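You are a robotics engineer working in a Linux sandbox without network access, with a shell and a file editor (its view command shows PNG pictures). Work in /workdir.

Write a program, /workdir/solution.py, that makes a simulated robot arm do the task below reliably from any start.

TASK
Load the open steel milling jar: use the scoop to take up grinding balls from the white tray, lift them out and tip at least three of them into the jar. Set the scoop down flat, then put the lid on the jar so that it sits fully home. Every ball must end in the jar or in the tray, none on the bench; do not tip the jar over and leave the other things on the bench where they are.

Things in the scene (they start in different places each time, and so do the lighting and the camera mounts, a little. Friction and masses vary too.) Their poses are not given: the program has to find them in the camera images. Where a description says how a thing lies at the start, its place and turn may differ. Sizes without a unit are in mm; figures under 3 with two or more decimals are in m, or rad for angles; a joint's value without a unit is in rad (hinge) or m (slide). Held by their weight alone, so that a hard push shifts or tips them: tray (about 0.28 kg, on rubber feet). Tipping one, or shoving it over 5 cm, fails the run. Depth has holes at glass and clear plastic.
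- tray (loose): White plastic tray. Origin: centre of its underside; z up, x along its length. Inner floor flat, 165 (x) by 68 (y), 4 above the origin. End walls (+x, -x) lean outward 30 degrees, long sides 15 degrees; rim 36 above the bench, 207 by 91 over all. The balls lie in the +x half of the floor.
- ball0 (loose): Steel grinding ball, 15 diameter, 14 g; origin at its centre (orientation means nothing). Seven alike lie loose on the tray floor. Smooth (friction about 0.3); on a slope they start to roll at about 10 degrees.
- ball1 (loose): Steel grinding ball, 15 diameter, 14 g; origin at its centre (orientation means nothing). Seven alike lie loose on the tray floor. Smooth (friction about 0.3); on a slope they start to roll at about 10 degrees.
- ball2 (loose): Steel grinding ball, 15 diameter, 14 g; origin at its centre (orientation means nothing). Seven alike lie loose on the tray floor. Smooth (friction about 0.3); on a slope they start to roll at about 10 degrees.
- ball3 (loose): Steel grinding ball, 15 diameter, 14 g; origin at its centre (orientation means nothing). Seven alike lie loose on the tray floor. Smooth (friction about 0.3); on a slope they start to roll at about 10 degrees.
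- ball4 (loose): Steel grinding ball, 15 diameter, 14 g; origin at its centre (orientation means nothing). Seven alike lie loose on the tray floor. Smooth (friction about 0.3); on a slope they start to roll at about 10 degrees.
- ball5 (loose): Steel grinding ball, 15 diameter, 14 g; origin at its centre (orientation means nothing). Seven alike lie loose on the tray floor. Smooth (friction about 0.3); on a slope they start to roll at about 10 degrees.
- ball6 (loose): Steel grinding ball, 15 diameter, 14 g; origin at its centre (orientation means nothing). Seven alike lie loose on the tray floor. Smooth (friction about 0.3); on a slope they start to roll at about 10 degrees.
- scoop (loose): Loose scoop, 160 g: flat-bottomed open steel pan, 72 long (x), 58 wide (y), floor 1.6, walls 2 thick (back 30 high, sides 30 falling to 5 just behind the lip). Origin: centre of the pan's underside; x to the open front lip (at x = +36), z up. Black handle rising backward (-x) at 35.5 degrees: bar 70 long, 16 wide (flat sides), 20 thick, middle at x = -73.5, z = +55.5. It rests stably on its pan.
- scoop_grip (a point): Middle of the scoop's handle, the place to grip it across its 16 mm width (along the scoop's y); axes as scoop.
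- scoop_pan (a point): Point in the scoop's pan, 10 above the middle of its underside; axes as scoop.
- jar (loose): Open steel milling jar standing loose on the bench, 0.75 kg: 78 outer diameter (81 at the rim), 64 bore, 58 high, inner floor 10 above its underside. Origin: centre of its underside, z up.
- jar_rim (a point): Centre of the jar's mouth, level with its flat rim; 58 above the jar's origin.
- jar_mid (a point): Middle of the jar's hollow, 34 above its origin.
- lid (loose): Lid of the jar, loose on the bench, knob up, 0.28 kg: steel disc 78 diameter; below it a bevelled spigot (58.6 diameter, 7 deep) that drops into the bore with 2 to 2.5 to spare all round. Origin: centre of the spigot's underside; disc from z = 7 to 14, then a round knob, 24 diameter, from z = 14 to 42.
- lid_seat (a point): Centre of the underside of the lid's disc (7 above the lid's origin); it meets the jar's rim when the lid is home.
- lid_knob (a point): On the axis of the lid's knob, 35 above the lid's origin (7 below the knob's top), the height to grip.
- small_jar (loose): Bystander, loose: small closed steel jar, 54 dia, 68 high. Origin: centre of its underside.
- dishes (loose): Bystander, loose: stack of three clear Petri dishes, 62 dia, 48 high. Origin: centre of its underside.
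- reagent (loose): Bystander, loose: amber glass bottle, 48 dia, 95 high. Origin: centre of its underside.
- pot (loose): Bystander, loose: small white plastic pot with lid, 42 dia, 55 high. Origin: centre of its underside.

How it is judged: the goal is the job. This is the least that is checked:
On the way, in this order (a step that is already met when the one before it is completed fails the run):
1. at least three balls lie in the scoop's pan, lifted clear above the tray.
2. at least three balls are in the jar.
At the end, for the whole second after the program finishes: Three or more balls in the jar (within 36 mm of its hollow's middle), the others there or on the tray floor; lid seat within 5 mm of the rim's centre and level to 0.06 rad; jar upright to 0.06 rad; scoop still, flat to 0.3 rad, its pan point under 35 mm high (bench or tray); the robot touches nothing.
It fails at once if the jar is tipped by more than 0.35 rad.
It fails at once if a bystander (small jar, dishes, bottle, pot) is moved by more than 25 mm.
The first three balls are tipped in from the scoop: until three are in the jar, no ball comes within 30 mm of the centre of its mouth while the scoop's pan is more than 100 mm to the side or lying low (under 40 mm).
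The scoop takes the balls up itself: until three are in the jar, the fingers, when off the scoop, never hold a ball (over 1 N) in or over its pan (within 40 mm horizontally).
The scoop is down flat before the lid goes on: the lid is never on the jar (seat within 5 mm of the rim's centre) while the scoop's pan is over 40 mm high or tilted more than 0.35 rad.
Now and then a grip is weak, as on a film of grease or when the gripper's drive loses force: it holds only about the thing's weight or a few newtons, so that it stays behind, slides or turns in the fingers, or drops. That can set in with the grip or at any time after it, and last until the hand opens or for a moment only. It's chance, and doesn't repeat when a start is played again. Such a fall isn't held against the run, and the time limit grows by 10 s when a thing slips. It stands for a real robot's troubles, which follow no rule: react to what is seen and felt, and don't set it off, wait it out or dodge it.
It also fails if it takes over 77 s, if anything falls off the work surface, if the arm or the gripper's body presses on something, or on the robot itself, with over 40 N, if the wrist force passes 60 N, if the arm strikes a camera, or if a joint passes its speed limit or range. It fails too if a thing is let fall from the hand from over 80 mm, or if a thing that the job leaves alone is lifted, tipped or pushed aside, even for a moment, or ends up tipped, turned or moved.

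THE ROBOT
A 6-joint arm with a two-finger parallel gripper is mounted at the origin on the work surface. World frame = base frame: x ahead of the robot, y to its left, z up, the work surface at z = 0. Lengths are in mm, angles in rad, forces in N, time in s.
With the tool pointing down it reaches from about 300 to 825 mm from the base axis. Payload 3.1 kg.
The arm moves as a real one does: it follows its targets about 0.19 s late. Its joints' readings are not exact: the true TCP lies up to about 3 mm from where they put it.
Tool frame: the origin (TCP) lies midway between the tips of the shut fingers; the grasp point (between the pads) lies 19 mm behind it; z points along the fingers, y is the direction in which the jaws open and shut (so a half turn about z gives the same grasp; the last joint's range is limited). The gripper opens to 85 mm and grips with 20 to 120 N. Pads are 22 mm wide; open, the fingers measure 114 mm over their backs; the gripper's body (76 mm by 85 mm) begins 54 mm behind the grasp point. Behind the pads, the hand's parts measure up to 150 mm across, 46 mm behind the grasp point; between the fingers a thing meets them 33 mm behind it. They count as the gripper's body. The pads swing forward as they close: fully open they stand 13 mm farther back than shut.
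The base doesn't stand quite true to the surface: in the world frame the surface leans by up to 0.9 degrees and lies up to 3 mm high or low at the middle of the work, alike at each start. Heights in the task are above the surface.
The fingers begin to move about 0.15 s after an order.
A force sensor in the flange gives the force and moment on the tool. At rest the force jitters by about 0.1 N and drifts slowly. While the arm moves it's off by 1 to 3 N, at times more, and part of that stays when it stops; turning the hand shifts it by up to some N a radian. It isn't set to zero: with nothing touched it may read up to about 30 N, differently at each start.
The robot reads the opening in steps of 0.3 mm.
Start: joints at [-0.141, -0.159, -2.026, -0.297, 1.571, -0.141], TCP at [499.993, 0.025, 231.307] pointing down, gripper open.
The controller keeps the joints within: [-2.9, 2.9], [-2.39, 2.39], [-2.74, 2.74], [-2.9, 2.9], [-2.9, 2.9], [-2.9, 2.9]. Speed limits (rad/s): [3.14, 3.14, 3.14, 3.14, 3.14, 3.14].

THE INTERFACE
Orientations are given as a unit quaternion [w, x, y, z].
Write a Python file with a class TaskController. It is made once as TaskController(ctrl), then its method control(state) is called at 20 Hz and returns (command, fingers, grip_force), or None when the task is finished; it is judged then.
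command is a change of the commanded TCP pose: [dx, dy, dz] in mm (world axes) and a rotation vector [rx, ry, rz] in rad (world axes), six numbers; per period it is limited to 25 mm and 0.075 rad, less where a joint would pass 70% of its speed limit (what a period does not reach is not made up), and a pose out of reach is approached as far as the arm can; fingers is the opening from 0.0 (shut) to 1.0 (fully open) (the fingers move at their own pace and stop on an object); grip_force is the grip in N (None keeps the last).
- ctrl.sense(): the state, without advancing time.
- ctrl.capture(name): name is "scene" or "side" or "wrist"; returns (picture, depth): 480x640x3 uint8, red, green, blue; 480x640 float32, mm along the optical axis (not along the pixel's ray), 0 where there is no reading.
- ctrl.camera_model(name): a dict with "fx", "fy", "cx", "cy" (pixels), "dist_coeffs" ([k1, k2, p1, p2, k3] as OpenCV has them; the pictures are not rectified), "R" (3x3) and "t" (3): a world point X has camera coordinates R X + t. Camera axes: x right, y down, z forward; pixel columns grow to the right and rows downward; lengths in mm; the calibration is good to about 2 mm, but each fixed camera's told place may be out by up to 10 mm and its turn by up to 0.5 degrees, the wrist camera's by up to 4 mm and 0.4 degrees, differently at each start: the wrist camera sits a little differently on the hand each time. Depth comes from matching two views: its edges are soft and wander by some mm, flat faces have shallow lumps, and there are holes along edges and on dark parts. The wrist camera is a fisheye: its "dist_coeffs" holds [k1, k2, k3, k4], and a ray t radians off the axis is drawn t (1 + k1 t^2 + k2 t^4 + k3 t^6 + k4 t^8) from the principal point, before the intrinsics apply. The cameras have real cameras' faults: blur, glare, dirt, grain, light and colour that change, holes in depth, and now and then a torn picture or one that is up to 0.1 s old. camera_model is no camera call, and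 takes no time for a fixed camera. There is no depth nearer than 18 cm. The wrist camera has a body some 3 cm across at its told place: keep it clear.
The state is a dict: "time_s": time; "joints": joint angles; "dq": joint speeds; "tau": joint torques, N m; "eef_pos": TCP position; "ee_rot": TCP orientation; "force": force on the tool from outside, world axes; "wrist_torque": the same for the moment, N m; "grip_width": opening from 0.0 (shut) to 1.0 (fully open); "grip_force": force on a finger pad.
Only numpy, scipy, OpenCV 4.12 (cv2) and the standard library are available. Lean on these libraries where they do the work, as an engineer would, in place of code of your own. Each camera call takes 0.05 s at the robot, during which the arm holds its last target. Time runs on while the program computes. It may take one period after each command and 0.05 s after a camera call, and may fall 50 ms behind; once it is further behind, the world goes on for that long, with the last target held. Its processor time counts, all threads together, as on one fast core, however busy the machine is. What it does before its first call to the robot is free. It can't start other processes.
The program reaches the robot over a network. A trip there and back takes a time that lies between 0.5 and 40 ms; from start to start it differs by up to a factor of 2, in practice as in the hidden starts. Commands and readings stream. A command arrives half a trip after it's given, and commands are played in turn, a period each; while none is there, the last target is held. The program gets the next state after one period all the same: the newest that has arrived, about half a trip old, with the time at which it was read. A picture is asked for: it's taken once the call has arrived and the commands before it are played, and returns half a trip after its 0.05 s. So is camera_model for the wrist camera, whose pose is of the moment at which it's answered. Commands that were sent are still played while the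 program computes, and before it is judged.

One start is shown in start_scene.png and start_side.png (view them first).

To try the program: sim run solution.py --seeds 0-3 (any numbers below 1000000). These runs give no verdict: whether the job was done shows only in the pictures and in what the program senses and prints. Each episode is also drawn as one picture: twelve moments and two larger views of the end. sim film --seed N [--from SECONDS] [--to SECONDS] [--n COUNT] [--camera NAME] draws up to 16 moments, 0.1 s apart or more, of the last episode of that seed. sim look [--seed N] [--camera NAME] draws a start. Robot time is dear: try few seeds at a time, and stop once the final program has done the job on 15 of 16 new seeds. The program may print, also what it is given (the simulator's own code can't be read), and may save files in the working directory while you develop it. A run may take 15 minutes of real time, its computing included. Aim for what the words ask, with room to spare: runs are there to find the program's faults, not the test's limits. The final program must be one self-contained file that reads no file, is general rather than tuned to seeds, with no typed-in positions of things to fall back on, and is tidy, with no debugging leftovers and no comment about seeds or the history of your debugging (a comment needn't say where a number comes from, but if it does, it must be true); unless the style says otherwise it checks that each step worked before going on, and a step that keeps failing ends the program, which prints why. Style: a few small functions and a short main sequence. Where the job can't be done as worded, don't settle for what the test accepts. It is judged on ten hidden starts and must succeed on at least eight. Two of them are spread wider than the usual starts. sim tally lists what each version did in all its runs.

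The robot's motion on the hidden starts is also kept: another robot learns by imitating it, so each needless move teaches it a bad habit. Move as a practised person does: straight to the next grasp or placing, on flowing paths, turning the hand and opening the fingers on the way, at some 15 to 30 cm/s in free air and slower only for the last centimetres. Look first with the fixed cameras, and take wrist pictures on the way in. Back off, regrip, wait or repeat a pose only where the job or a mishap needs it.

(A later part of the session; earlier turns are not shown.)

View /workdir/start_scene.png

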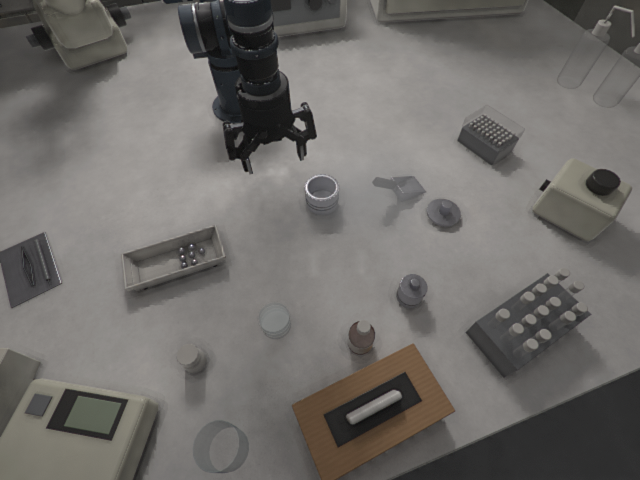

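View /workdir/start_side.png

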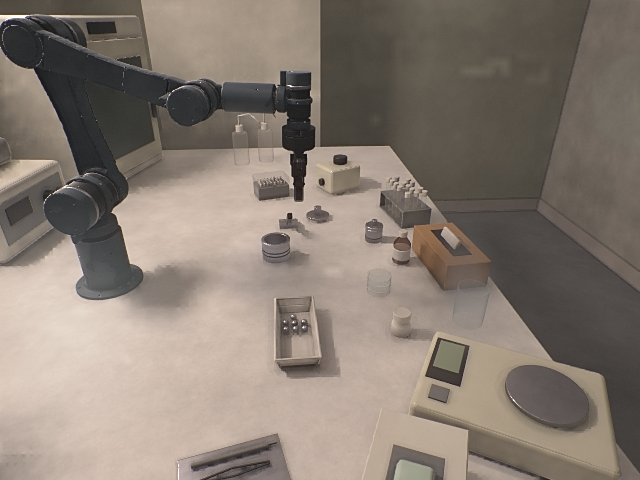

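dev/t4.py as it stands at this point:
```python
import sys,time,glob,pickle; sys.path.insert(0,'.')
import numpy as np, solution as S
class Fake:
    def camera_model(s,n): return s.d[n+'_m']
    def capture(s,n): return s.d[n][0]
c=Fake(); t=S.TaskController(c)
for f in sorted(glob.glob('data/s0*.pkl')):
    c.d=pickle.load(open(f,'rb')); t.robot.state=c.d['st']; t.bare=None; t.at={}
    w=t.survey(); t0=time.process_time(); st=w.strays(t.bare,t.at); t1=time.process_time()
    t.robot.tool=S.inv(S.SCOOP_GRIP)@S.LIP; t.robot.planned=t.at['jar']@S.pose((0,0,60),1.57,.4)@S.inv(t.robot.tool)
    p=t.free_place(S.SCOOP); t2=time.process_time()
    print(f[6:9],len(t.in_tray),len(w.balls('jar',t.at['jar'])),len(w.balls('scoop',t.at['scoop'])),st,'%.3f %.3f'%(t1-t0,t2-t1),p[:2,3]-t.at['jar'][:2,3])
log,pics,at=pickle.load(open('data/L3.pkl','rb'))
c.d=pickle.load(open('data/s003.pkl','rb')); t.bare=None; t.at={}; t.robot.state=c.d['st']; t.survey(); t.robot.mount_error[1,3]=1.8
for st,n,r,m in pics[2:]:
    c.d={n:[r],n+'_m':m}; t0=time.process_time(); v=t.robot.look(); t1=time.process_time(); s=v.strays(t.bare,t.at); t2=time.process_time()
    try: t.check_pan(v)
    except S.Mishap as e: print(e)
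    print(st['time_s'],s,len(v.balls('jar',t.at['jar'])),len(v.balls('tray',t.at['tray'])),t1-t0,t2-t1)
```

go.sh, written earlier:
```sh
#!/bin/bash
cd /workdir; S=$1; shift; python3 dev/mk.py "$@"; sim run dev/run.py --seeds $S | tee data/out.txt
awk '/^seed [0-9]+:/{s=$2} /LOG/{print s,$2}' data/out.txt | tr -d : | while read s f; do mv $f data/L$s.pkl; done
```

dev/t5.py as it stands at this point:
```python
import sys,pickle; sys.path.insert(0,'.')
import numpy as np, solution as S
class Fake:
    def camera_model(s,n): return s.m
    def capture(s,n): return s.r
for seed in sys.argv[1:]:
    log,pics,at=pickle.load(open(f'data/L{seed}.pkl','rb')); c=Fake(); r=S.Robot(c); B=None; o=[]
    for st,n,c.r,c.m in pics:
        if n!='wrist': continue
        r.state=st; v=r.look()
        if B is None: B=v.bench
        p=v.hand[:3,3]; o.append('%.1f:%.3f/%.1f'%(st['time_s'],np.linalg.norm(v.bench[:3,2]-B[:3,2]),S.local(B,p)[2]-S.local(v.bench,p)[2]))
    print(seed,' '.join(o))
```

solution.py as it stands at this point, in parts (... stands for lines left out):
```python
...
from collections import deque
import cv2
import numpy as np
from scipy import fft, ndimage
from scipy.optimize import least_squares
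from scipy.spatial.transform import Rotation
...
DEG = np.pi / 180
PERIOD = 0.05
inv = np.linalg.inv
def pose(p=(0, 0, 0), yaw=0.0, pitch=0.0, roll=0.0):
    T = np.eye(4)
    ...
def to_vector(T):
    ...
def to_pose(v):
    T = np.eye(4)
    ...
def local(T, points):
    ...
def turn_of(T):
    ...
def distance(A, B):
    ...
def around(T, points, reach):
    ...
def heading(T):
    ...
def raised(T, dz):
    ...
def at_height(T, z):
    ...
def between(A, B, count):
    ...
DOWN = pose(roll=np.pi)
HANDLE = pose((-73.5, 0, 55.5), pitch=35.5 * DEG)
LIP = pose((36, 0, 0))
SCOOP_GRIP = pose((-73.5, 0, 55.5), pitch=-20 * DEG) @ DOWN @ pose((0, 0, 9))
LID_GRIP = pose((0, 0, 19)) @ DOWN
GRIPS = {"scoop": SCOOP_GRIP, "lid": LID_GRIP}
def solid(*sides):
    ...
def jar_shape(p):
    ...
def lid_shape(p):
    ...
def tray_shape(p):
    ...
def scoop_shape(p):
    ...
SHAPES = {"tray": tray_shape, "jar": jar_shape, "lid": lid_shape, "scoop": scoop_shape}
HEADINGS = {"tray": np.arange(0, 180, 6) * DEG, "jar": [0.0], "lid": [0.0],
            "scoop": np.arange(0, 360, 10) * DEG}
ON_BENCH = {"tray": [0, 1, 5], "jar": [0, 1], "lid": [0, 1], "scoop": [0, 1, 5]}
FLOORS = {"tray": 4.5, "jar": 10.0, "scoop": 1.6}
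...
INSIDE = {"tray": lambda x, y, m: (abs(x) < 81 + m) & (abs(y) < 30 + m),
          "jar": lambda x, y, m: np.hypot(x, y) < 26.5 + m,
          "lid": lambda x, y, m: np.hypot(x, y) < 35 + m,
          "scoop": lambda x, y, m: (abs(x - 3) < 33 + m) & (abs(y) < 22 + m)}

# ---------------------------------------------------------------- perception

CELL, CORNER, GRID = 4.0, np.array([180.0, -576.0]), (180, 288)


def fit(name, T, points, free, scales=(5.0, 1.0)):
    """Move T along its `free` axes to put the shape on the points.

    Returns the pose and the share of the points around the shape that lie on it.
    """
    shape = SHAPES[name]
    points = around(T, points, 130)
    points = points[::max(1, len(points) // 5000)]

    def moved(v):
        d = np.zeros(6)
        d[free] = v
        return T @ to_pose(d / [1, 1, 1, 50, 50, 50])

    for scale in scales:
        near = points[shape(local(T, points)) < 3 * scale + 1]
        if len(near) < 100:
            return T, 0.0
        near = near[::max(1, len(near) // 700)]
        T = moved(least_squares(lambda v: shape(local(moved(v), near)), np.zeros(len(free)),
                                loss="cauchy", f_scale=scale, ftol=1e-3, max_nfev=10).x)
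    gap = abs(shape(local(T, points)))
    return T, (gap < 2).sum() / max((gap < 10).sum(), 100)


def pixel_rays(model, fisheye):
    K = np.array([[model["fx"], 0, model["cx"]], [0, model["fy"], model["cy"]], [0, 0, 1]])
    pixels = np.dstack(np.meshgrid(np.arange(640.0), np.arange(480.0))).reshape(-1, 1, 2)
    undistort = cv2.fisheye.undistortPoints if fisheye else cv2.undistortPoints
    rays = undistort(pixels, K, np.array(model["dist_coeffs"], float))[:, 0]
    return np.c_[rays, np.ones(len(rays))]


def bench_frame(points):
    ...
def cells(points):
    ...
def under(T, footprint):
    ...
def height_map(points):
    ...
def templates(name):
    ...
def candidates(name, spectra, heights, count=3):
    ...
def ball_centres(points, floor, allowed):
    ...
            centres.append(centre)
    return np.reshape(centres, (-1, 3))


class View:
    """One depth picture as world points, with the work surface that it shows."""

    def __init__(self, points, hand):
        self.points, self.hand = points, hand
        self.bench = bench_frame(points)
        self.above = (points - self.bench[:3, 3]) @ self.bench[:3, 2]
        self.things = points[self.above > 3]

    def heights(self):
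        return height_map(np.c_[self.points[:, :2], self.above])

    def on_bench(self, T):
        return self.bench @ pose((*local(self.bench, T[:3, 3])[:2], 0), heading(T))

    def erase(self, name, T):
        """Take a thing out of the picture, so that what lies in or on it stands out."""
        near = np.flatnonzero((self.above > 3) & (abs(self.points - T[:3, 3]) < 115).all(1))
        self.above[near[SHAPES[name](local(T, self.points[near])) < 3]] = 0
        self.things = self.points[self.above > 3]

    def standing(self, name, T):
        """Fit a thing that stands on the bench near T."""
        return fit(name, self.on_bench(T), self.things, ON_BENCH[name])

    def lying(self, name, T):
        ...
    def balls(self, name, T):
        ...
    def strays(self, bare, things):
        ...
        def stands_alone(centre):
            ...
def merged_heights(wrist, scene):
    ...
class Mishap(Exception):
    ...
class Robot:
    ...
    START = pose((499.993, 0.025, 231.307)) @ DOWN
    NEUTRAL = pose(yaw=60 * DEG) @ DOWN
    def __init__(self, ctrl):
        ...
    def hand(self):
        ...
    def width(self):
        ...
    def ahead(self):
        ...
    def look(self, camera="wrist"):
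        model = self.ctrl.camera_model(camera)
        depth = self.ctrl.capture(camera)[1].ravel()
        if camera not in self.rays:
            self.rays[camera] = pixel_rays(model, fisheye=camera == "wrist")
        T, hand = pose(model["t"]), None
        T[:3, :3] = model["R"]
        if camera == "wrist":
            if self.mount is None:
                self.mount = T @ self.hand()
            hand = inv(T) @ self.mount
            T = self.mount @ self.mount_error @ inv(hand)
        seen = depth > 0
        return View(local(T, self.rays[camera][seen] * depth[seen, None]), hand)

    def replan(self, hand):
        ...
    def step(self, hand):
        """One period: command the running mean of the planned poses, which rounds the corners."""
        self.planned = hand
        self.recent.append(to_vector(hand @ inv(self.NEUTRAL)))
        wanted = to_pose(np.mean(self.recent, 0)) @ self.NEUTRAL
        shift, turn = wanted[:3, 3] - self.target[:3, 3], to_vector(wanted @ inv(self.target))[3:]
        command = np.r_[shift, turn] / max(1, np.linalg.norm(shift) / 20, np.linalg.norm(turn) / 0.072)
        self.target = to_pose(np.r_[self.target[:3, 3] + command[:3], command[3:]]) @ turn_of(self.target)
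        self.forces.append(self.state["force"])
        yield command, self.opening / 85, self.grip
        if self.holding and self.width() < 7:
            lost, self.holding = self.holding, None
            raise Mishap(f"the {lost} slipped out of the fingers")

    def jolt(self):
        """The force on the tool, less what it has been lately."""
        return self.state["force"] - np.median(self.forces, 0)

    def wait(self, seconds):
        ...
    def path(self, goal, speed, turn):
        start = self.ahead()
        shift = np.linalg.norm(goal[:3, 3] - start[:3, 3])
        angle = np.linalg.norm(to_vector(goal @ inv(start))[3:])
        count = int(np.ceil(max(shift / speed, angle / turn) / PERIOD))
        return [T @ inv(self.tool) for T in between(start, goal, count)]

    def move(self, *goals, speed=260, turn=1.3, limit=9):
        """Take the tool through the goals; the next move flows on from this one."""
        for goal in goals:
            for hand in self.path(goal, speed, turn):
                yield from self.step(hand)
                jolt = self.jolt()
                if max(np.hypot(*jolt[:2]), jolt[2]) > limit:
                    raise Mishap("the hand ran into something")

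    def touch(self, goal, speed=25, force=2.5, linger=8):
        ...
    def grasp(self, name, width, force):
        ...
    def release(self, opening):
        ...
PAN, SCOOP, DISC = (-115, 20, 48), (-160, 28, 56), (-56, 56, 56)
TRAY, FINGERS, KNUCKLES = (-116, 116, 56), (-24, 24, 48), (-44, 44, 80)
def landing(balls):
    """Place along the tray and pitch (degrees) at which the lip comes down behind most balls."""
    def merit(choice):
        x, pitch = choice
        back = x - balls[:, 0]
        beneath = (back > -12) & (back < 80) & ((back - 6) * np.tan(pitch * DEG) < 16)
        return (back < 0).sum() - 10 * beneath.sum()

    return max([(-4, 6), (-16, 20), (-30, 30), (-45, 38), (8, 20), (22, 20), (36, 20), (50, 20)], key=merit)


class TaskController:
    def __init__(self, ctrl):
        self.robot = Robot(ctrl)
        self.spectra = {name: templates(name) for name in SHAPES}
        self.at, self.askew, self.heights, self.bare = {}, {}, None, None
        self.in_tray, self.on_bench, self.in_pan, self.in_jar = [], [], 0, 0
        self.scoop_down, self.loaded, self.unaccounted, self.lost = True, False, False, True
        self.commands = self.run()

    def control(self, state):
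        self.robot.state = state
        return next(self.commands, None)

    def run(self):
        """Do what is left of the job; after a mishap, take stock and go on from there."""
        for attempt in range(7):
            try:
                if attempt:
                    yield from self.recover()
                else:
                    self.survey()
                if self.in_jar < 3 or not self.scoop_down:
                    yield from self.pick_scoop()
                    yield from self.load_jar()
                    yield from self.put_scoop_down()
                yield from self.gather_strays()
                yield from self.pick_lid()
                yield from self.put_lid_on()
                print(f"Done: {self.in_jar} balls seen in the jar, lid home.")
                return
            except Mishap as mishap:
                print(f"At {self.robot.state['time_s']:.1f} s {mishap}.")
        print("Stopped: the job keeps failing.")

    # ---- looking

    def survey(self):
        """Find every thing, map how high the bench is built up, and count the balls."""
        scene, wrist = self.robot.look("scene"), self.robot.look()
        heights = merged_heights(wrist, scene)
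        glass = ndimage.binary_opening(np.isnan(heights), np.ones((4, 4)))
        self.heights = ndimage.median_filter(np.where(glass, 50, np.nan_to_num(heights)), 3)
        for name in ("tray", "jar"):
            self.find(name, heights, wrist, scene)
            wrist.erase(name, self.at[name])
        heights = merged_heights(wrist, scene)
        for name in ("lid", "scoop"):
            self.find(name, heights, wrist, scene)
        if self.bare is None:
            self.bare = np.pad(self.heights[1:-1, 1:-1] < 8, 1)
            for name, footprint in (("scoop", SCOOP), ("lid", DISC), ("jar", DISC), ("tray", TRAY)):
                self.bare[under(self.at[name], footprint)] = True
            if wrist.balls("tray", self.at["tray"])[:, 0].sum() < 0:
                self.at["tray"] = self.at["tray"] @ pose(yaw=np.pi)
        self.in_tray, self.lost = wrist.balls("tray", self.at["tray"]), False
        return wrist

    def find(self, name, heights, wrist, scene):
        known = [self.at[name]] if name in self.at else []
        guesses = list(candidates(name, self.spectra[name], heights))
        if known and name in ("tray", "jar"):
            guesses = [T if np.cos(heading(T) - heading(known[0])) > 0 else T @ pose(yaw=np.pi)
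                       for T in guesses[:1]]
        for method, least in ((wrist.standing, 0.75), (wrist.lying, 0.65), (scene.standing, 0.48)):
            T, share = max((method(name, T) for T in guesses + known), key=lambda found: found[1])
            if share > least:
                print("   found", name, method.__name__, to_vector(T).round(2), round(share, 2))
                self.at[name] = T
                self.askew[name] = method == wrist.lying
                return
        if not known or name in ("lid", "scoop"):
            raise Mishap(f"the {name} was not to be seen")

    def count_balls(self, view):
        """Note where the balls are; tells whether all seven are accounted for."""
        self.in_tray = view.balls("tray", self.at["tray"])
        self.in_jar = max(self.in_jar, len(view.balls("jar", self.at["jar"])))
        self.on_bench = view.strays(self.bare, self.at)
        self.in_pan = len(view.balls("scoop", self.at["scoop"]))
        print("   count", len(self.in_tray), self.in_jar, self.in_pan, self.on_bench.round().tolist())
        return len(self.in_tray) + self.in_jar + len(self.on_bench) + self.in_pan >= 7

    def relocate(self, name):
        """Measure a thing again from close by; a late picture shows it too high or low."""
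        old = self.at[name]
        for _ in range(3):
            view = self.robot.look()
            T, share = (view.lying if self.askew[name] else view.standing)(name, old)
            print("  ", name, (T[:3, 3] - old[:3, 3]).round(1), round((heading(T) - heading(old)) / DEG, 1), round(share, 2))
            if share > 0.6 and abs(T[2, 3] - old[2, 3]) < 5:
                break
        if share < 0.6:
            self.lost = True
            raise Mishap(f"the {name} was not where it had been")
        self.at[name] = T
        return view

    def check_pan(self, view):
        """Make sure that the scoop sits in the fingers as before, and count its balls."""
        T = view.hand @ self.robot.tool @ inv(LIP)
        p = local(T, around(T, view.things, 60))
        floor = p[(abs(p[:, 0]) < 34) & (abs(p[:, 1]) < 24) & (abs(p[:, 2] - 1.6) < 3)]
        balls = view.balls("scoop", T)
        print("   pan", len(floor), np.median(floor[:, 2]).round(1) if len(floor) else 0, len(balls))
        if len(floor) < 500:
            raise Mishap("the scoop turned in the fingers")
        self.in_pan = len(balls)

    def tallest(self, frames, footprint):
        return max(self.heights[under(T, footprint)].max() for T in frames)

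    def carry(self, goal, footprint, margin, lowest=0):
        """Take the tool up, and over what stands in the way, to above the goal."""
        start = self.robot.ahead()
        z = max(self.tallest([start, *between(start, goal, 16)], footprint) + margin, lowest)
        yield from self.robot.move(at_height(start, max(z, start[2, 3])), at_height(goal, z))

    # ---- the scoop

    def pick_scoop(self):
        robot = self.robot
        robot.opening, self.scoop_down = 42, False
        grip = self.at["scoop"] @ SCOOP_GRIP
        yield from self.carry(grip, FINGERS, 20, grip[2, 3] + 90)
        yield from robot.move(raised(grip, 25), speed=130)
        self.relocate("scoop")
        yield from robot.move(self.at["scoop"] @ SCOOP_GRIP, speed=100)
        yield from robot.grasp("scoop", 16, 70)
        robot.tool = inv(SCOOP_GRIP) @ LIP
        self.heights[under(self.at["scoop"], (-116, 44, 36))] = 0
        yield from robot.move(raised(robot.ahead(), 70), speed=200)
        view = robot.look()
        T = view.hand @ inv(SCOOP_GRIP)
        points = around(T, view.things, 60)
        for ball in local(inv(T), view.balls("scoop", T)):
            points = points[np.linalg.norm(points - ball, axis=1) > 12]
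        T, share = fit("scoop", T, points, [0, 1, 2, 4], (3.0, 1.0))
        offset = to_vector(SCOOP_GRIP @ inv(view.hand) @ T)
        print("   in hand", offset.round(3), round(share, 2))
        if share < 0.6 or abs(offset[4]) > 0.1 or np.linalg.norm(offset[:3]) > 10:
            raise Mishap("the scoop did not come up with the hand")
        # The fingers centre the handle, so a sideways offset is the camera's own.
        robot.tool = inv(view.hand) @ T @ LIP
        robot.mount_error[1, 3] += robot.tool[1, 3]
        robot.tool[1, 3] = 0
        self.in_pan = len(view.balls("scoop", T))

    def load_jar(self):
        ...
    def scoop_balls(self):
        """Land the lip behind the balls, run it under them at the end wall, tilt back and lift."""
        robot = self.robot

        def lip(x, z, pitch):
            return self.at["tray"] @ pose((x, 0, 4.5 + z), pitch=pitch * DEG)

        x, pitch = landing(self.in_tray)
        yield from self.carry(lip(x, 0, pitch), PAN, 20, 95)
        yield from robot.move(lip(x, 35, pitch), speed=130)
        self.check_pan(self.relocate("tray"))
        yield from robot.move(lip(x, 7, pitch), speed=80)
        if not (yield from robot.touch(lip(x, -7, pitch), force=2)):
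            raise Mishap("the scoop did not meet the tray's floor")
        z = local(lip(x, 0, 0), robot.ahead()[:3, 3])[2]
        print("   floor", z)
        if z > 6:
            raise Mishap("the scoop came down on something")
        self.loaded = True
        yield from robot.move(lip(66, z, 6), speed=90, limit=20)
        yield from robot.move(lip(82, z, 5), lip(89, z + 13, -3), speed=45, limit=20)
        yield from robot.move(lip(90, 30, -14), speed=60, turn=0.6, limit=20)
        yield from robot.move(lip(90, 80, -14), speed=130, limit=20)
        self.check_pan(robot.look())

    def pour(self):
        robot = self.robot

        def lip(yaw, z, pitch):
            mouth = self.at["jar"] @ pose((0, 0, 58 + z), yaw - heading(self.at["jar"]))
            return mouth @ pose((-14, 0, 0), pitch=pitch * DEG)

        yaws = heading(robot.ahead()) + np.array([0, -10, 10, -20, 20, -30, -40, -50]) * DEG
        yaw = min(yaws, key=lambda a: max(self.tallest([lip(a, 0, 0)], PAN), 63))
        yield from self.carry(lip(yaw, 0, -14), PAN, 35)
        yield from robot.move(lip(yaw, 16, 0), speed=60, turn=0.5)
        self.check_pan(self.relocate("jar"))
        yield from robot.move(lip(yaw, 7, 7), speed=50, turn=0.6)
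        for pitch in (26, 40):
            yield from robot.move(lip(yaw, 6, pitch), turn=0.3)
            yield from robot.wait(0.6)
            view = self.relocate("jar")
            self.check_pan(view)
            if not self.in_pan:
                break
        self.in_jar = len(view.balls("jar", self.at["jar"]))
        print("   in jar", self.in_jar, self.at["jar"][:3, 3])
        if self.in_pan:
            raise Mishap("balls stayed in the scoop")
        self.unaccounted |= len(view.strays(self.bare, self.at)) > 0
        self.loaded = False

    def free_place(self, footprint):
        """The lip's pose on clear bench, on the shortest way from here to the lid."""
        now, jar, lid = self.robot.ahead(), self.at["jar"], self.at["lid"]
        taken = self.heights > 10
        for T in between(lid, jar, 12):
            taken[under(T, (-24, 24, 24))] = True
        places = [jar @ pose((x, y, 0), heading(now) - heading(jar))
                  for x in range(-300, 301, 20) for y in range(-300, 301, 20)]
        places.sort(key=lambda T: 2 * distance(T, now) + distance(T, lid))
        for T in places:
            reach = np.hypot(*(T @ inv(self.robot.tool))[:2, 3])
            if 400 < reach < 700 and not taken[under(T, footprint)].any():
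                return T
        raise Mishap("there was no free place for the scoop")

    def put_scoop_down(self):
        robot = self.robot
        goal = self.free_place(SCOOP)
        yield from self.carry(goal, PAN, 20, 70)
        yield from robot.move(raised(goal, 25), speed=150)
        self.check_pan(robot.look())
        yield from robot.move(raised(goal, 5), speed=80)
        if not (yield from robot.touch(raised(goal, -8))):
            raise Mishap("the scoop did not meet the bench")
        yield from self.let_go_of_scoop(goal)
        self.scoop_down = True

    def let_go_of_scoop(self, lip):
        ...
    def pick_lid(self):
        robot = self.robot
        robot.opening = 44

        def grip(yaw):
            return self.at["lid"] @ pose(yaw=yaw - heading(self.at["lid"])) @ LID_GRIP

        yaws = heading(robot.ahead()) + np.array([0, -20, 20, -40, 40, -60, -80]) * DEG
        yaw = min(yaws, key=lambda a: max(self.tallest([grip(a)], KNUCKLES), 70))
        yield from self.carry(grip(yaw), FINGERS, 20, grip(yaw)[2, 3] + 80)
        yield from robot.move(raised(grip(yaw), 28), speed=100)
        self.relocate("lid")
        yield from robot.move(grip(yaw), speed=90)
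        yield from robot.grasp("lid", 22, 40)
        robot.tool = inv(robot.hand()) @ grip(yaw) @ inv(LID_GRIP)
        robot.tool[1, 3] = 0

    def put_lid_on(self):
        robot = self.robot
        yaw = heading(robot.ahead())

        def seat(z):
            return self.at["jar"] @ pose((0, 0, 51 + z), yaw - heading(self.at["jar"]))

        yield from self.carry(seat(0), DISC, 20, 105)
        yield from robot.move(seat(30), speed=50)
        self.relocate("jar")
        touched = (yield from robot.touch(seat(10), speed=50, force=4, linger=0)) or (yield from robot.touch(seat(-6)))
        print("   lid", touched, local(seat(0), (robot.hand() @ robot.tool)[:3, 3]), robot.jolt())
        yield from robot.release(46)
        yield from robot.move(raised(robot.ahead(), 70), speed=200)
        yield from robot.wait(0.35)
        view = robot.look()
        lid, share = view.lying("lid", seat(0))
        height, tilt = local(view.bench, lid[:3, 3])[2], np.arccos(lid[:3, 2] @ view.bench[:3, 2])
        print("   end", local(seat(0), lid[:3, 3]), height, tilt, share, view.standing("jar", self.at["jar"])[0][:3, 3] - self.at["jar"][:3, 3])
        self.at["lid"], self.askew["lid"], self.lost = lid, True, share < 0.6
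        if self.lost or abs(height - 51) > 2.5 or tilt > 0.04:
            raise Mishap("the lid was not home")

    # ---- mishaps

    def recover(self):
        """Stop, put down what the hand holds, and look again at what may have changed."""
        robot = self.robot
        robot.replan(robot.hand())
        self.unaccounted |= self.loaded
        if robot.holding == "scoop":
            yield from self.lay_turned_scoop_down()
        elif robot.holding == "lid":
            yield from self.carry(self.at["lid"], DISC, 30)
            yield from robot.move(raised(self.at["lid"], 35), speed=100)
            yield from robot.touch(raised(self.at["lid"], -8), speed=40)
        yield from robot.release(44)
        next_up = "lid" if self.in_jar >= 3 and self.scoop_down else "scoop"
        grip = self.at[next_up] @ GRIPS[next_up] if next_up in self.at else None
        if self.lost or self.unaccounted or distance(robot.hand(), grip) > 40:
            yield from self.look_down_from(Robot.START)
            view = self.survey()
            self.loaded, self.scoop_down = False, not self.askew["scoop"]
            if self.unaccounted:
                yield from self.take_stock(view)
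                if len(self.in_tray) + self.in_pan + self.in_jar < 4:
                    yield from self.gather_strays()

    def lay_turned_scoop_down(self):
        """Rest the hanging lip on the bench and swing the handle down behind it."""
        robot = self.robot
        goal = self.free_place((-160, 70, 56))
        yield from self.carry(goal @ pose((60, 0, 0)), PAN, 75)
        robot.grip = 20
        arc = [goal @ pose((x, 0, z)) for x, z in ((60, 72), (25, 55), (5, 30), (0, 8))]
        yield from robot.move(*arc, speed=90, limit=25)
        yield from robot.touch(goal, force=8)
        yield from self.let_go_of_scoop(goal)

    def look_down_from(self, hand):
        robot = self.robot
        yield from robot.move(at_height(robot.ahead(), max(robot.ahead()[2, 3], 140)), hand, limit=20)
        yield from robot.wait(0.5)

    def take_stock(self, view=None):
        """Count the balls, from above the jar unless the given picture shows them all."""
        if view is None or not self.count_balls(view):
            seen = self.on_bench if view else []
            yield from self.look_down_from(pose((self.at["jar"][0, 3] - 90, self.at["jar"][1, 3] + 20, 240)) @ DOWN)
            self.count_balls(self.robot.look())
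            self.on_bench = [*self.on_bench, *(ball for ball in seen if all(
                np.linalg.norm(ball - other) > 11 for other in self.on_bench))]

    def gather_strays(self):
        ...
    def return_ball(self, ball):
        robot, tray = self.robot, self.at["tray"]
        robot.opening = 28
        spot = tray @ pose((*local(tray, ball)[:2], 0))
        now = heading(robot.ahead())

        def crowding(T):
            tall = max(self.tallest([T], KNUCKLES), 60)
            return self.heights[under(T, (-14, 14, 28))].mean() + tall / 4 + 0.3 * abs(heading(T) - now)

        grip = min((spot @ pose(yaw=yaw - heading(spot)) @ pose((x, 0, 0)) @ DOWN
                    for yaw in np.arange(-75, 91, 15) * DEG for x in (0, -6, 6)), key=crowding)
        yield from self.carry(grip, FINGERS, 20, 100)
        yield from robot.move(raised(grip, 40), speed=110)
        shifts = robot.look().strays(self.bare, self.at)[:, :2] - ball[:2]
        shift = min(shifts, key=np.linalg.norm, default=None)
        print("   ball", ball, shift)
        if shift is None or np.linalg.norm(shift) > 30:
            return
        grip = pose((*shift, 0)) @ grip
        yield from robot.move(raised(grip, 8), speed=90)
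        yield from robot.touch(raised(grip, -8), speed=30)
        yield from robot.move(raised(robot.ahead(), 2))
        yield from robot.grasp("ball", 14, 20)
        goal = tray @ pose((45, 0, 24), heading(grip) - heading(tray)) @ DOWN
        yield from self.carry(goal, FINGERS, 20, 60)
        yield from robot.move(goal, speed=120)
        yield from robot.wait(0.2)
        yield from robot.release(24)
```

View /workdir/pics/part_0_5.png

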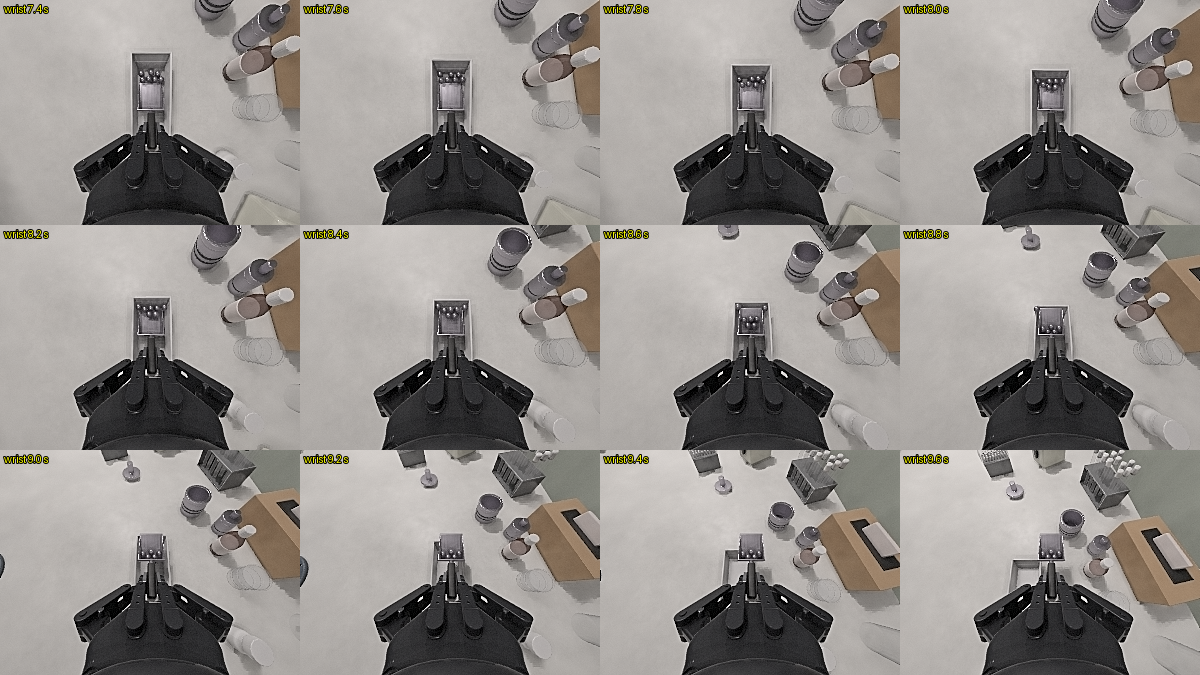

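```bash
cd /workdir; python3 - <<'E'
s=open('solution.py').read()
def rep(a,b):
    global s
    assert s.count(a)==1,(s.count(a),a); s=s.replace(a,b)
def sect(a,b,new):
    global s
    i=s.index(a); j=s.index(b,i) if b else len(s); s=s[:i]+new+s[j:]
rep('''def pixel_rays(''','''def nudge(name, T, points, eye):
    """Slide T by up to 9 mm to where the points lie on faces that can be seen from the eye."""
    p = local(T, around(T, points, 130))
    p = p[::max(1, len(p) // 3000)]
    p = p[SHAPES[name](p) < 10]
    if len(p) < 50:
        return T
    p = p[::max(1, len(p) // 200)]
    sight = local(T, eye) - p
    sight /= np.linalg.norm(sight, axis=1, keepdims=True)
    shifts = np.mgrid[-9:10:3, -9:10:3, 0:1].reshape(3, -1).T
    probes = p + np.multiply.outer([0, 6, 12], sight) - shifts[:, None, None]
    gaps = SHAPES[name](probes.reshape(-1, 3)).reshape(probes.shape[:3]).min(1)
    return T @ pose(shifts[np.minimum(abs(gaps), 3).sum(1).argmin()])


def pixel_rays(''')
rep("scales=(5.0, 1.0)","scales=(2.5, 1.0)")
rep('''    def __init__(self, points, hand):
        self.points, self.hand = points, hand''','''    def __init__(self, points, eye, hand):
        self.points, self.eye, self.hand = points, eye, hand''')
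rep('''        return fit(name, self.on_bench(T), self.things, ON_BENCH[name])''','''        T = self.bench @ pose((*local(self.bench, T[:3, 3])[:2], 0), heading(T))
        return fit(name, nudge(name, T, self.things, self.eye), self.things, ON_BENCH[name])''')
sect("    def on_bench(self, T):","    def erase(","")
rep("depth[seen, None]), hand)","depth[seen, None]), inv(T)[:3, 3], hand)")
rep(", [0, 1, 2, 4], (3.0, 1.0))",", [0, 1, 2, 4])")
# felt slips, and bumps that last
rep('''        if self.holding and self.width() < 7:
            lost, self.holding = self.holding, None
            raise Mishap(f"the {lost} slipped out of the fingers")

    def jolt(self):
        """The force on the tool, less what it has been lately."""
        return self.state["force"] - np.median(self.forces, 0)
''','''        self.forces.append(self.state["force"])
        if self.holding and (self.width() < 7 or self.state["grip_force"] < 0.3 * self.grip):
            raise Mishap(f"the {self.holding} slipped in the fingers")

    def jolt(self, periods=1):
        """The force on the tool over the last periods, less what it had been before."""
        forces = np.array(self.forces)
        return np.median(forces[-periods:], 0) - np.median(forces, 0)
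''')
rep('''        self.forces.append(self.state["force"])
        yield command''','''        yield command''')
rep('''                jolt = self.jolt()
''','''                jolt = self.jolt(3)
''')
rep("turn=1.3, limit=9","turn=1.3, limit=8")
sect("    def relocate(","    def check_pan(",'''    def relocate(self, name, tolerance=12):
        """Measure a thing again from close by. A picture may be late, so a surprise needs a second one."""
        for _ in range(3):
            old, view = self.at[name], self.robot.look()
            T, share = (view.lying if self.askew[name] else view.standing)(name, old)
            print("  ", name, (T[:3, 3] - old[:3, 3]).round(1), round((heading(T) - heading(old)) / DEG, 1), round(share, 2), round(np.linalg.norm(T[:3, 2] - old[:3, 2]), 3))
            if share > 0.6:
                self.at[name] = T
                if (distance(T, old) < tolerance and abs(T[2, 3] - old[2, 3]) < 4
                        and np.linalg.norm(T[:3, 2] - old[:3, 2]) < 0.016):
                    break
        if share <= 0.6:
            self.lost = True
            raise Mishap(f"the {name} was not where it had been")
        return view

''')
rep('''        self.relocate("jar")
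        touched''','''        self.relocate("jar", tolerance=2)
        robot.holding = None  # should it slip now, it drops into place
        touched''')
rep('''        yield from robot.move(lip(82, z, 5), lip(89, z + 13, -3), speed=45, limit=20)
        yield from robot.move(lip(90, 30, -14), speed=60, turn=0.6, limit=20)
        yield from robot.move(lip(90, 80, -14), speed=130, limit=20)
''','''        yield from robot.move(lip(83, z, 5), lip(88, z + 9, -1), speed=45, limit=20)
        # Drawing back as it rises drops any ball that rides between the pan and the tray's corner.
        yield from robot.move(lip(66, 20, -10), speed=55, turn=0.5, limit=20)
        yield from robot.move(lip(64, 80, -14), speed=120, limit=20)
''')
rep('''        yield from self.carry(grip, FINGERS, 20, grip[2, 3] + 90)
        yield from robot.move(raised(grip, 25), speed=130)
''','''        yield from self.approach(grip, 25)
''')
rep('''        yield from self.carry(grip(yaw), FINGERS, 20, grip(yaw)[2, 3] + 80)
        yield from robot.move(raised(grip(yaw), 28), speed=100)
''','''        yield from self.approach(grip(yaw), 28)
''')
rep('''        yield from self.carry(grip, FINGERS, 20, 100)
        yield from robot.move(raised(grip, 40), speed=110)
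''','''        yield from self.approach(grip, 38)
''')
rep('''    # ---- the scoop
''','''    def approach(self, grip, height):
        """Bring the open hand straight down on a grip, as far as the height for a last look."""
        robot = self.robot
        if distance(robot.ahead(), grip) < 15:
            yield from robot.move(raised(grip, height + 25), speed=150)
            yield from robot.wait(0.35)
        else:
            yield from self.carry(grip, FINGERS, 20, grip[2, 3] + height + 55)
            yield from robot.move(raised(grip, height), speed=(robot.ahead()[2, 3] - grip[2, 3] - height) / 0.65)

    # ---- the scoop
''')
sect("    def recover(","    def look_down_from(",'''    def recover(self):
        """Stop, put down what the hand holds, and look again at what may have changed."""
        robot = self.robot
        robot.replan(robot.hand())
        held, robot.holding = robot.holding, None
        self.unaccounted |= self.loaded
        name = "lid" if self.in_jar >= 3 and self.scoop_down else "scoop"
        if held == name and robot.width() > 7:
            grip = self.at[name] @ GRIPS[name]
            if distance(robot.hand(), grip) > 15 or robot.hand()[2, 3] - grip[2, 3] > 25:
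                yield from self.lay_scoop_down() if name == "scoop" else self.lay_lid_down()
        yield from robot.release(44)
        if self.lost or self.unaccounted or distance(robot.hand(), self.at[name] @ GRIPS[name]) > 40:
            yield from self.look_down_from(Robot.START)
            view = self.survey()
            self.loaded, self.scoop_down = False, not self.askew["scoop"]
            if self.unaccounted:
                yield from self.take_stock(view)
                if len(self.in_tray) + self.in_pan + self.in_jar < 4:
                    yield from self.gather_strays()

    def lay_scoop_down(self):
        """Rest the lip, which may hang low, on the bench and swing the handle down behind it."""
        robot = self.robot
        goal = self.free_place((-160, 70, 56))
        yield from self.carry(goal @ pose((60, 0, 0)), PAN, 75)
        if robot.width() > 7:
            robot.grip = 20
            arc = [goal @ pose((x, 0, z)) for x, z in ((60, 72), (25, 55), (5, 30), (0, 8))]
            yield from robot.move(*arc, speed=90, limit=25)
            yield from robot.touch(goal, force=8)
            yield from self.let_go_of_scoop(goal)
        else:
            self.lost = True

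    def lay_lid_down(self):
        robot = self.robot
        goal = self.free_place(DISC)
        yield from self.carry(goal, DISC, 30)
        yield from robot.move(raised(goal, 35), speed=150)
        yield from robot.touch(raised(goal, -8), speed=45)
        self.at["lid"], self.askew["lid"] = goal, False

''')
sect("    def free_place(","    def put_scoop_down(",'''    def free_place(self, footprint, keep_free=()):
        """The nearest pose of the tool on clear bench, with some regard to where the lid is."""
        now, jar = self.robot.ahead(), self.at["jar"]
        taken = self.heights > 10
        for T in keep_free:
            taken[under(T, FINGERS)] = True
        spots = now[:2, 3] + np.mgrid[-300:301:20, -300:301:20].reshape(2, -1).T
        detour = 2 * np.hypot(*(spots - now[:2, 3]).T) + np.hypot(*(spots - self.at["lid"][:2, 3]).T)
        for spot in spots[np.argsort(detour)]:
            if not taken[cells(spot[None])]:
                T = jar @ pose((*local(jar, np.r_[spot, 0])[:2], 0), heading(now) - heading(jar))
                reach = np.hypot(*(T @ inv(self.robot.tool))[:2, 3])
                if 400 < reach < 700 and not taken[under(T, footprint)].any():
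                    return T
        raise Mishap("there was no free place on the bench")

''')
rep("self.free_place(SCOOP)",'self.free_place(SCOOP, keep_free=between(self.at["lid"], self.at["jar"], 12))')
rep('''        robot.tool = inv(robot.hand()) @ grip(yaw) @ inv(LID_GRIP)
        robot.tool[1, 3] = 0
''','''        robot.tool = inv(robot.hand()) @ grip(yaw) @ inv(LID_GRIP)
        robot.tool[1, 3] = 0
        if not self.askew["lid"]:
            self.heights[under(self.at["lid"], (-42, 42, 42))] = 0
''')
rep('''        yield from self.carry(seat(0), DISC, 20, 105)
        yield from robot.move(seat(30), speed=50)
''','''        yield from self.carry(seat(0), DISC, 20, seat(45)[2, 3])
        yield from robot.move(seat(28), speed=(robot.ahead()[2, 3] - seat(28)[2, 3]) / 0.55)
''')
open('solution.py','w').write(s)
E
cat > dev/t6.py <<'E'
import sys,pickle,time; sys.path.insert(0,'.')
import numpy as np, solution as S
class Fake:
    def camera_model(s,n): return s.m
    def capture(s,n): return s.r
rng=np.random.default_rng(0)
for seed in sys.argv[1:]:
    log,pics,at=pickle.load(open(f'data/L{seed}.pkl','rb')); c=Fake(); r=S.Robot(c)
    for k,(st,n,c.r,c.m) in enumerate(pics):
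        if n!='wrist': continue
        r.state=st; v=r.look()
        for name in ('jar','tray'):
            if (name=='jar' and k in(1,6,7,len(pics)-2)) or (name=='tray' and k in (1,4)):
                t=time.process_time(); R=[v.standing(name,S.pose((*rng.uniform(-8,8,2),0))@at[name]@S.pose(yaw=rng.uniform(-.04,.04))) for _ in range(12)]; t=(time.process_time()-t)/12
                d=np.array([x[0][:2,3]-at[name][:2,3] for x in R]); print(seed,name,'%.1f'%st['time_s'],np.median(d,0).round(1),np.ptp(d,axis=0).round(1),'%.2f %.3f'%(min(x[1] for x in R),t))
E
export OMP_NUM_THREADS=1 OPENBLAS_NUM_THREADS=1; python3 dev/t6.py 0 1 5;  python3 dev/t4.py | grep -v -E "pan|turned|found.*standing" | head -32 | awk '{printf "%s%s%s%s ",$2,$3,$4,$5}'
```

```text
0 jar 0.0 [-2.2  1.6] [0. 0.] 0.96 0.006
0 tray 0.0 [1.6 3.8] [0.2 1. ] 0.88 0.009
0 tray 6.2 [ 2.  -0.4] [0.2 0.3] 0.91 0.009
0 jar 11.1 [ 0.5 -2.1] [0. 0.] 0.92 0.007
0 jar 13.2 [ 0.7 -0.2] [0.2 0.2] 0.80 0.007
0 jar 20.2 [ 2.  -0.5] [0. 0.] 0.92 0.007
1 jar 0.0 [-2.6  4.4] [0. 0.] 0.98 0.007
1 tray 0.0 [1.3 5.9] [0.5 0.5] 0.87 0.010
1 tray 6.4 [-1.  -0.3] [0.2 0.3] 0.91 0.010
1 jar 12.0 [-0.9 -1.5] [0. 0.] 0.87 0.009
1 jar 14.0 [-1.9 -0.9] [0.1 0.1] 0.76 0.008
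1 jar 20.5 [-1.  -0.2] [0. 0.] 0.93 0.008
5 jar 0.0 [ 1.9 -5.3] [0. 0.] 0.97 0.007
5 tray 0.0 [ 2.5 -2.8] [0.1 0.4] 0.90 0.008
5 tray 5.4 [1.6 0.1] [0.2 0.4] 0.91 0.009
5 jar 10.2 [ 1.4 -1.3] [0. 0.] 0.95 0.009
5 jar 12.2 [ 1.4 -0.7] [0.1 0.1] 0.82 0.008
5 jar 19.9 [ 1.5 -0.2] [0. 0.] 0.93 0.007
700[] 700[] 700[] 700[] 700[] 700[] 700[] 700[] 700[] 700[] 700[] 700[] 700[] 700[] 700[] 700[] 700[] 700[] 700[] 700[] 700[] 700[] 700[] 700[] 700[] 700[] 700[] 700[] 700[] 710[] 700[] 700[]
```

```bash
cd /workdir; sed -i 's/if share > 0.6:$/if share > 0.55:/; s/if share <= 0.6:/if share <= 0.55:/' solution.py; dev/go.sh 4,9,28,31 | grep -v "found.*standing"
```

```text
seed 4: ran (41.18 s, 1.68 s of it while the program computed)
  peaks (forces smoothed over 0.04 s; joint_speed as a share of its limit): {'wrist_N': 9.09, 'joint_speed': 0.36}
  printed:
       scoop [3.  1.6 1.6] 0.3 0.91 0.004
       in hand [ 1.2   -1.196 -0.336  0.     0.02  -0.   ] 0.97
       tray [-3.2  0.3 -0.1] -0.4 0.91 0.006
       pan 3869 0.7 0
       floor 0.7794909240835868
       pan 2634 0.9 5
       jar [0.1 1.7 0.6] -0.0 0.96 0.005
       pan 2625 1.1 4
       jar [-0.9 -1.2 -0.4] 0.0 0.87 0.004
       pan 3808 0.1 0
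       in jar 2 [451.197  49.302  -3.462]
       tray [ 0.3  2.2 -0.1] 0.3 0.95 0.0
       pan 3726 -0.0 0
       floor 2.0084194960332495
       pan 3346 -0.1 2
       jar [0.7 1.4 0.4] 0.0 0.95 0.004
       pan 3344 0.0 2
       jar [-0.5 -1.2 -0.4] -0.0 0.82 0.004
       pan 3553 -0.4 0
       in jar 4 [451.463  49.457  -3.447]
       pan 3412 -0.5 0
       lid [-0.  -1.6  0.5] -0.0 0.98 0.0
       jar [0.7 0.3 0.4] 0.0 0.95 0.0
       lid True [ 0.039 -0.388  0.071] [-0.487 -0.201  2.776]
    At 32.1 s the hand ran into something.
       found jar lying [452.17  49.47   3.45  -0.01  -0.01   0.  ] 0.66
    At 34.2 s the lid was not to be seen.
       found jar lying [451.68  49.45   3.47  -0.01  -0.02   0.  ] 0.67
    At 35.2 s the lid was not to be seen.
       found jar lying [451.83  49.58   3.26  -0.01  -0.02   0.  ] 0.67
    At 36.3 s the lid was not to be seen.
       found jar lying [451.79  49.28   3.26  -0.01  -0.02   0.  ] 0.67
    At 37.4 s the lid was not to be seen.
       found jar lying [451.8   49.38   3.39  -0.01  -0.02   0.  ] 0.66
    At 38.4 s the lid was not to be seen.
       found jar lying [451.79  49.44   3.43  -0.01  -0.02   0.  ] 0.66
    At 39.5 s the lid was not to be seen.
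    Stopped: the job keeps failing.
    LOG /workdir/data/r17974.pkl
seed 9: ran (27.68 s, 0.56 s of it while the program computed)
  peaks (forces smoothed over 0.04 s; joint_speed as a share of its limit): {'wrist_N': 9.46, 'joint_speed': 0.46}
  printed:
       scoop [ 3.1  4.  -0.2] -0.3 0.93 0.008
       in hand [ 0.576 -1.834 -0.345 -0.     0.007  0.   ] 0.98
       tray [-3.6 -1.5 -0.4] 0.7 0.91 0.005
       pan 3845 1.1 0
       floor -0.12748465327597266
       pan 2692 0.6 5
       jar [ 0.5  1.5 -1.1] 0.0 0.94 0.006
       pan 2643 0.6 5
       jar [-0.4  2.2  0.6] 0.0 0.82 0.003
       pan 3211 -0.1 0
       in jar 5 [602.872 118.54    3.076]
       pan 3651 -0.2 0
    At 16.3 s the hand ran into something.
       lid [-0.1  2.1  1.1] 0.0 0.98 0.004
       jar [-0.3  0.6 -0.8] 0.0 0.96 0.001
       lid True [ 0.126  0.057 -0.225] [-3.785 -1.178  9.245]
       end [ 1.4   -0.764 -0.187] 50.88816687872329 0.00206211031155245 0.9774420529801324 [ 0.545 -0.005 -0.072]
    Done: 5 balls seen in the jar, lid home.
    LOG /workdir/data/r17979.pkl
seed 28: ran (22.74 s, 0.28 s of it while the program computed)
  peaks (forces smoothed over 0.04 s; joint_speed as a share of its limit): {'wrist_N': 6.71, 'joint_speed': 0.33}
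  printed:
       scoop [-3.6  3.6  2. ] -0.5 0.91 0.012
       in hand [ 1.192  0.472 -0.295  0.     0.013  0.   ] 0.97
       tray [-3.   0.7 -0. ] -0.1 0.91 0.006
       pan 3912 1.1 0
       floor -0.07213223441385502
       pan 2695 0.7 5
       jar [-2.   1.4  0.2] 0.0 0.95 0.007
       pan 2638 0.7 5
       jar [ 0.1  0.7 -1. ] 0.0 0.87 0.002
       pan 3840 0.3 0
       in jar 3 [678.005 164.104  -0.196]
       pan 3881 0.4 0
       lid [-2.8  2.2 -0.3] 0.0 0.98 0.01
       jar [ 0.2  0.5 -0.5] 0.0 0.94 0.0
       lid True [-0.006 -0.283 -0.063] [-3.104 -0.577  9.305]
       end [ 0.55  -0.278 -0.057] 50.954626514624486 0.0052362396332681456 0.9828803766317141 [ 0.353  0.137 -0.009]
    Done: 3 balls seen in the jar, lid home.
    LOG /workdir/data/r17973.pkl
seed 31: ran (23.98 s, 0.27 s of it while the program computed)
  peaks (forces smoothed over 0.04 s; joint_speed as a share of its limit): {'wrist_N': 8.45, 'joint_speed': 0.4}
  printed:
       scoop [2.9 7.4 3.1] 0.4 0.92 0.01
       in hand [ 0.982 -3.544  0.261 -0.    -0.004  0.   ] 0.97
       tray [-1.1  4.7 -1.6] -0.5 0.92 0.006
       pan 3867 1.0 0
       floor 0.995884859186421
       pan 2906 0.9 4
       jar [-0.3  5.5  1. ] 0.0 0.96 0.006
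       pan 2984 0.9 4
       jar [ 0.8  1.5 -0.8] 0.0 0.87 0.002
       pan 3796 0.4 0
       in jar 4 [691.036 124.563   0.377]
       pan 3858 0.4 0
       lid [-0.9  6.1  1.6] -0.0 0.98 0.008
       jar [-0.   0.2  0.2] -0.0 0.96 0.0
       lid True [-0.026 -0.359  0.099] [-1.646 -0.086  3.346]
       end [ 0.911 -0.922  0.245] 51.30289344179681 0.003296895866087302 0.976325162371674 [ 0.69   0.259 -0.054]
    Done: 4 balls seen in the jar, lid home.
    LOG /workdir/data/r17977.pkl
seed 4 drawn, picture: /workdir/pics/film_42_4.png
seed 9 drawn, picture: /workdir/pics/film_42_9.png
seed 28 drawn, picture: /workdir/pics/film_42_28.png
seed 31 drawn, picture: /workdir/pics/film_42_31.png
4 run
```

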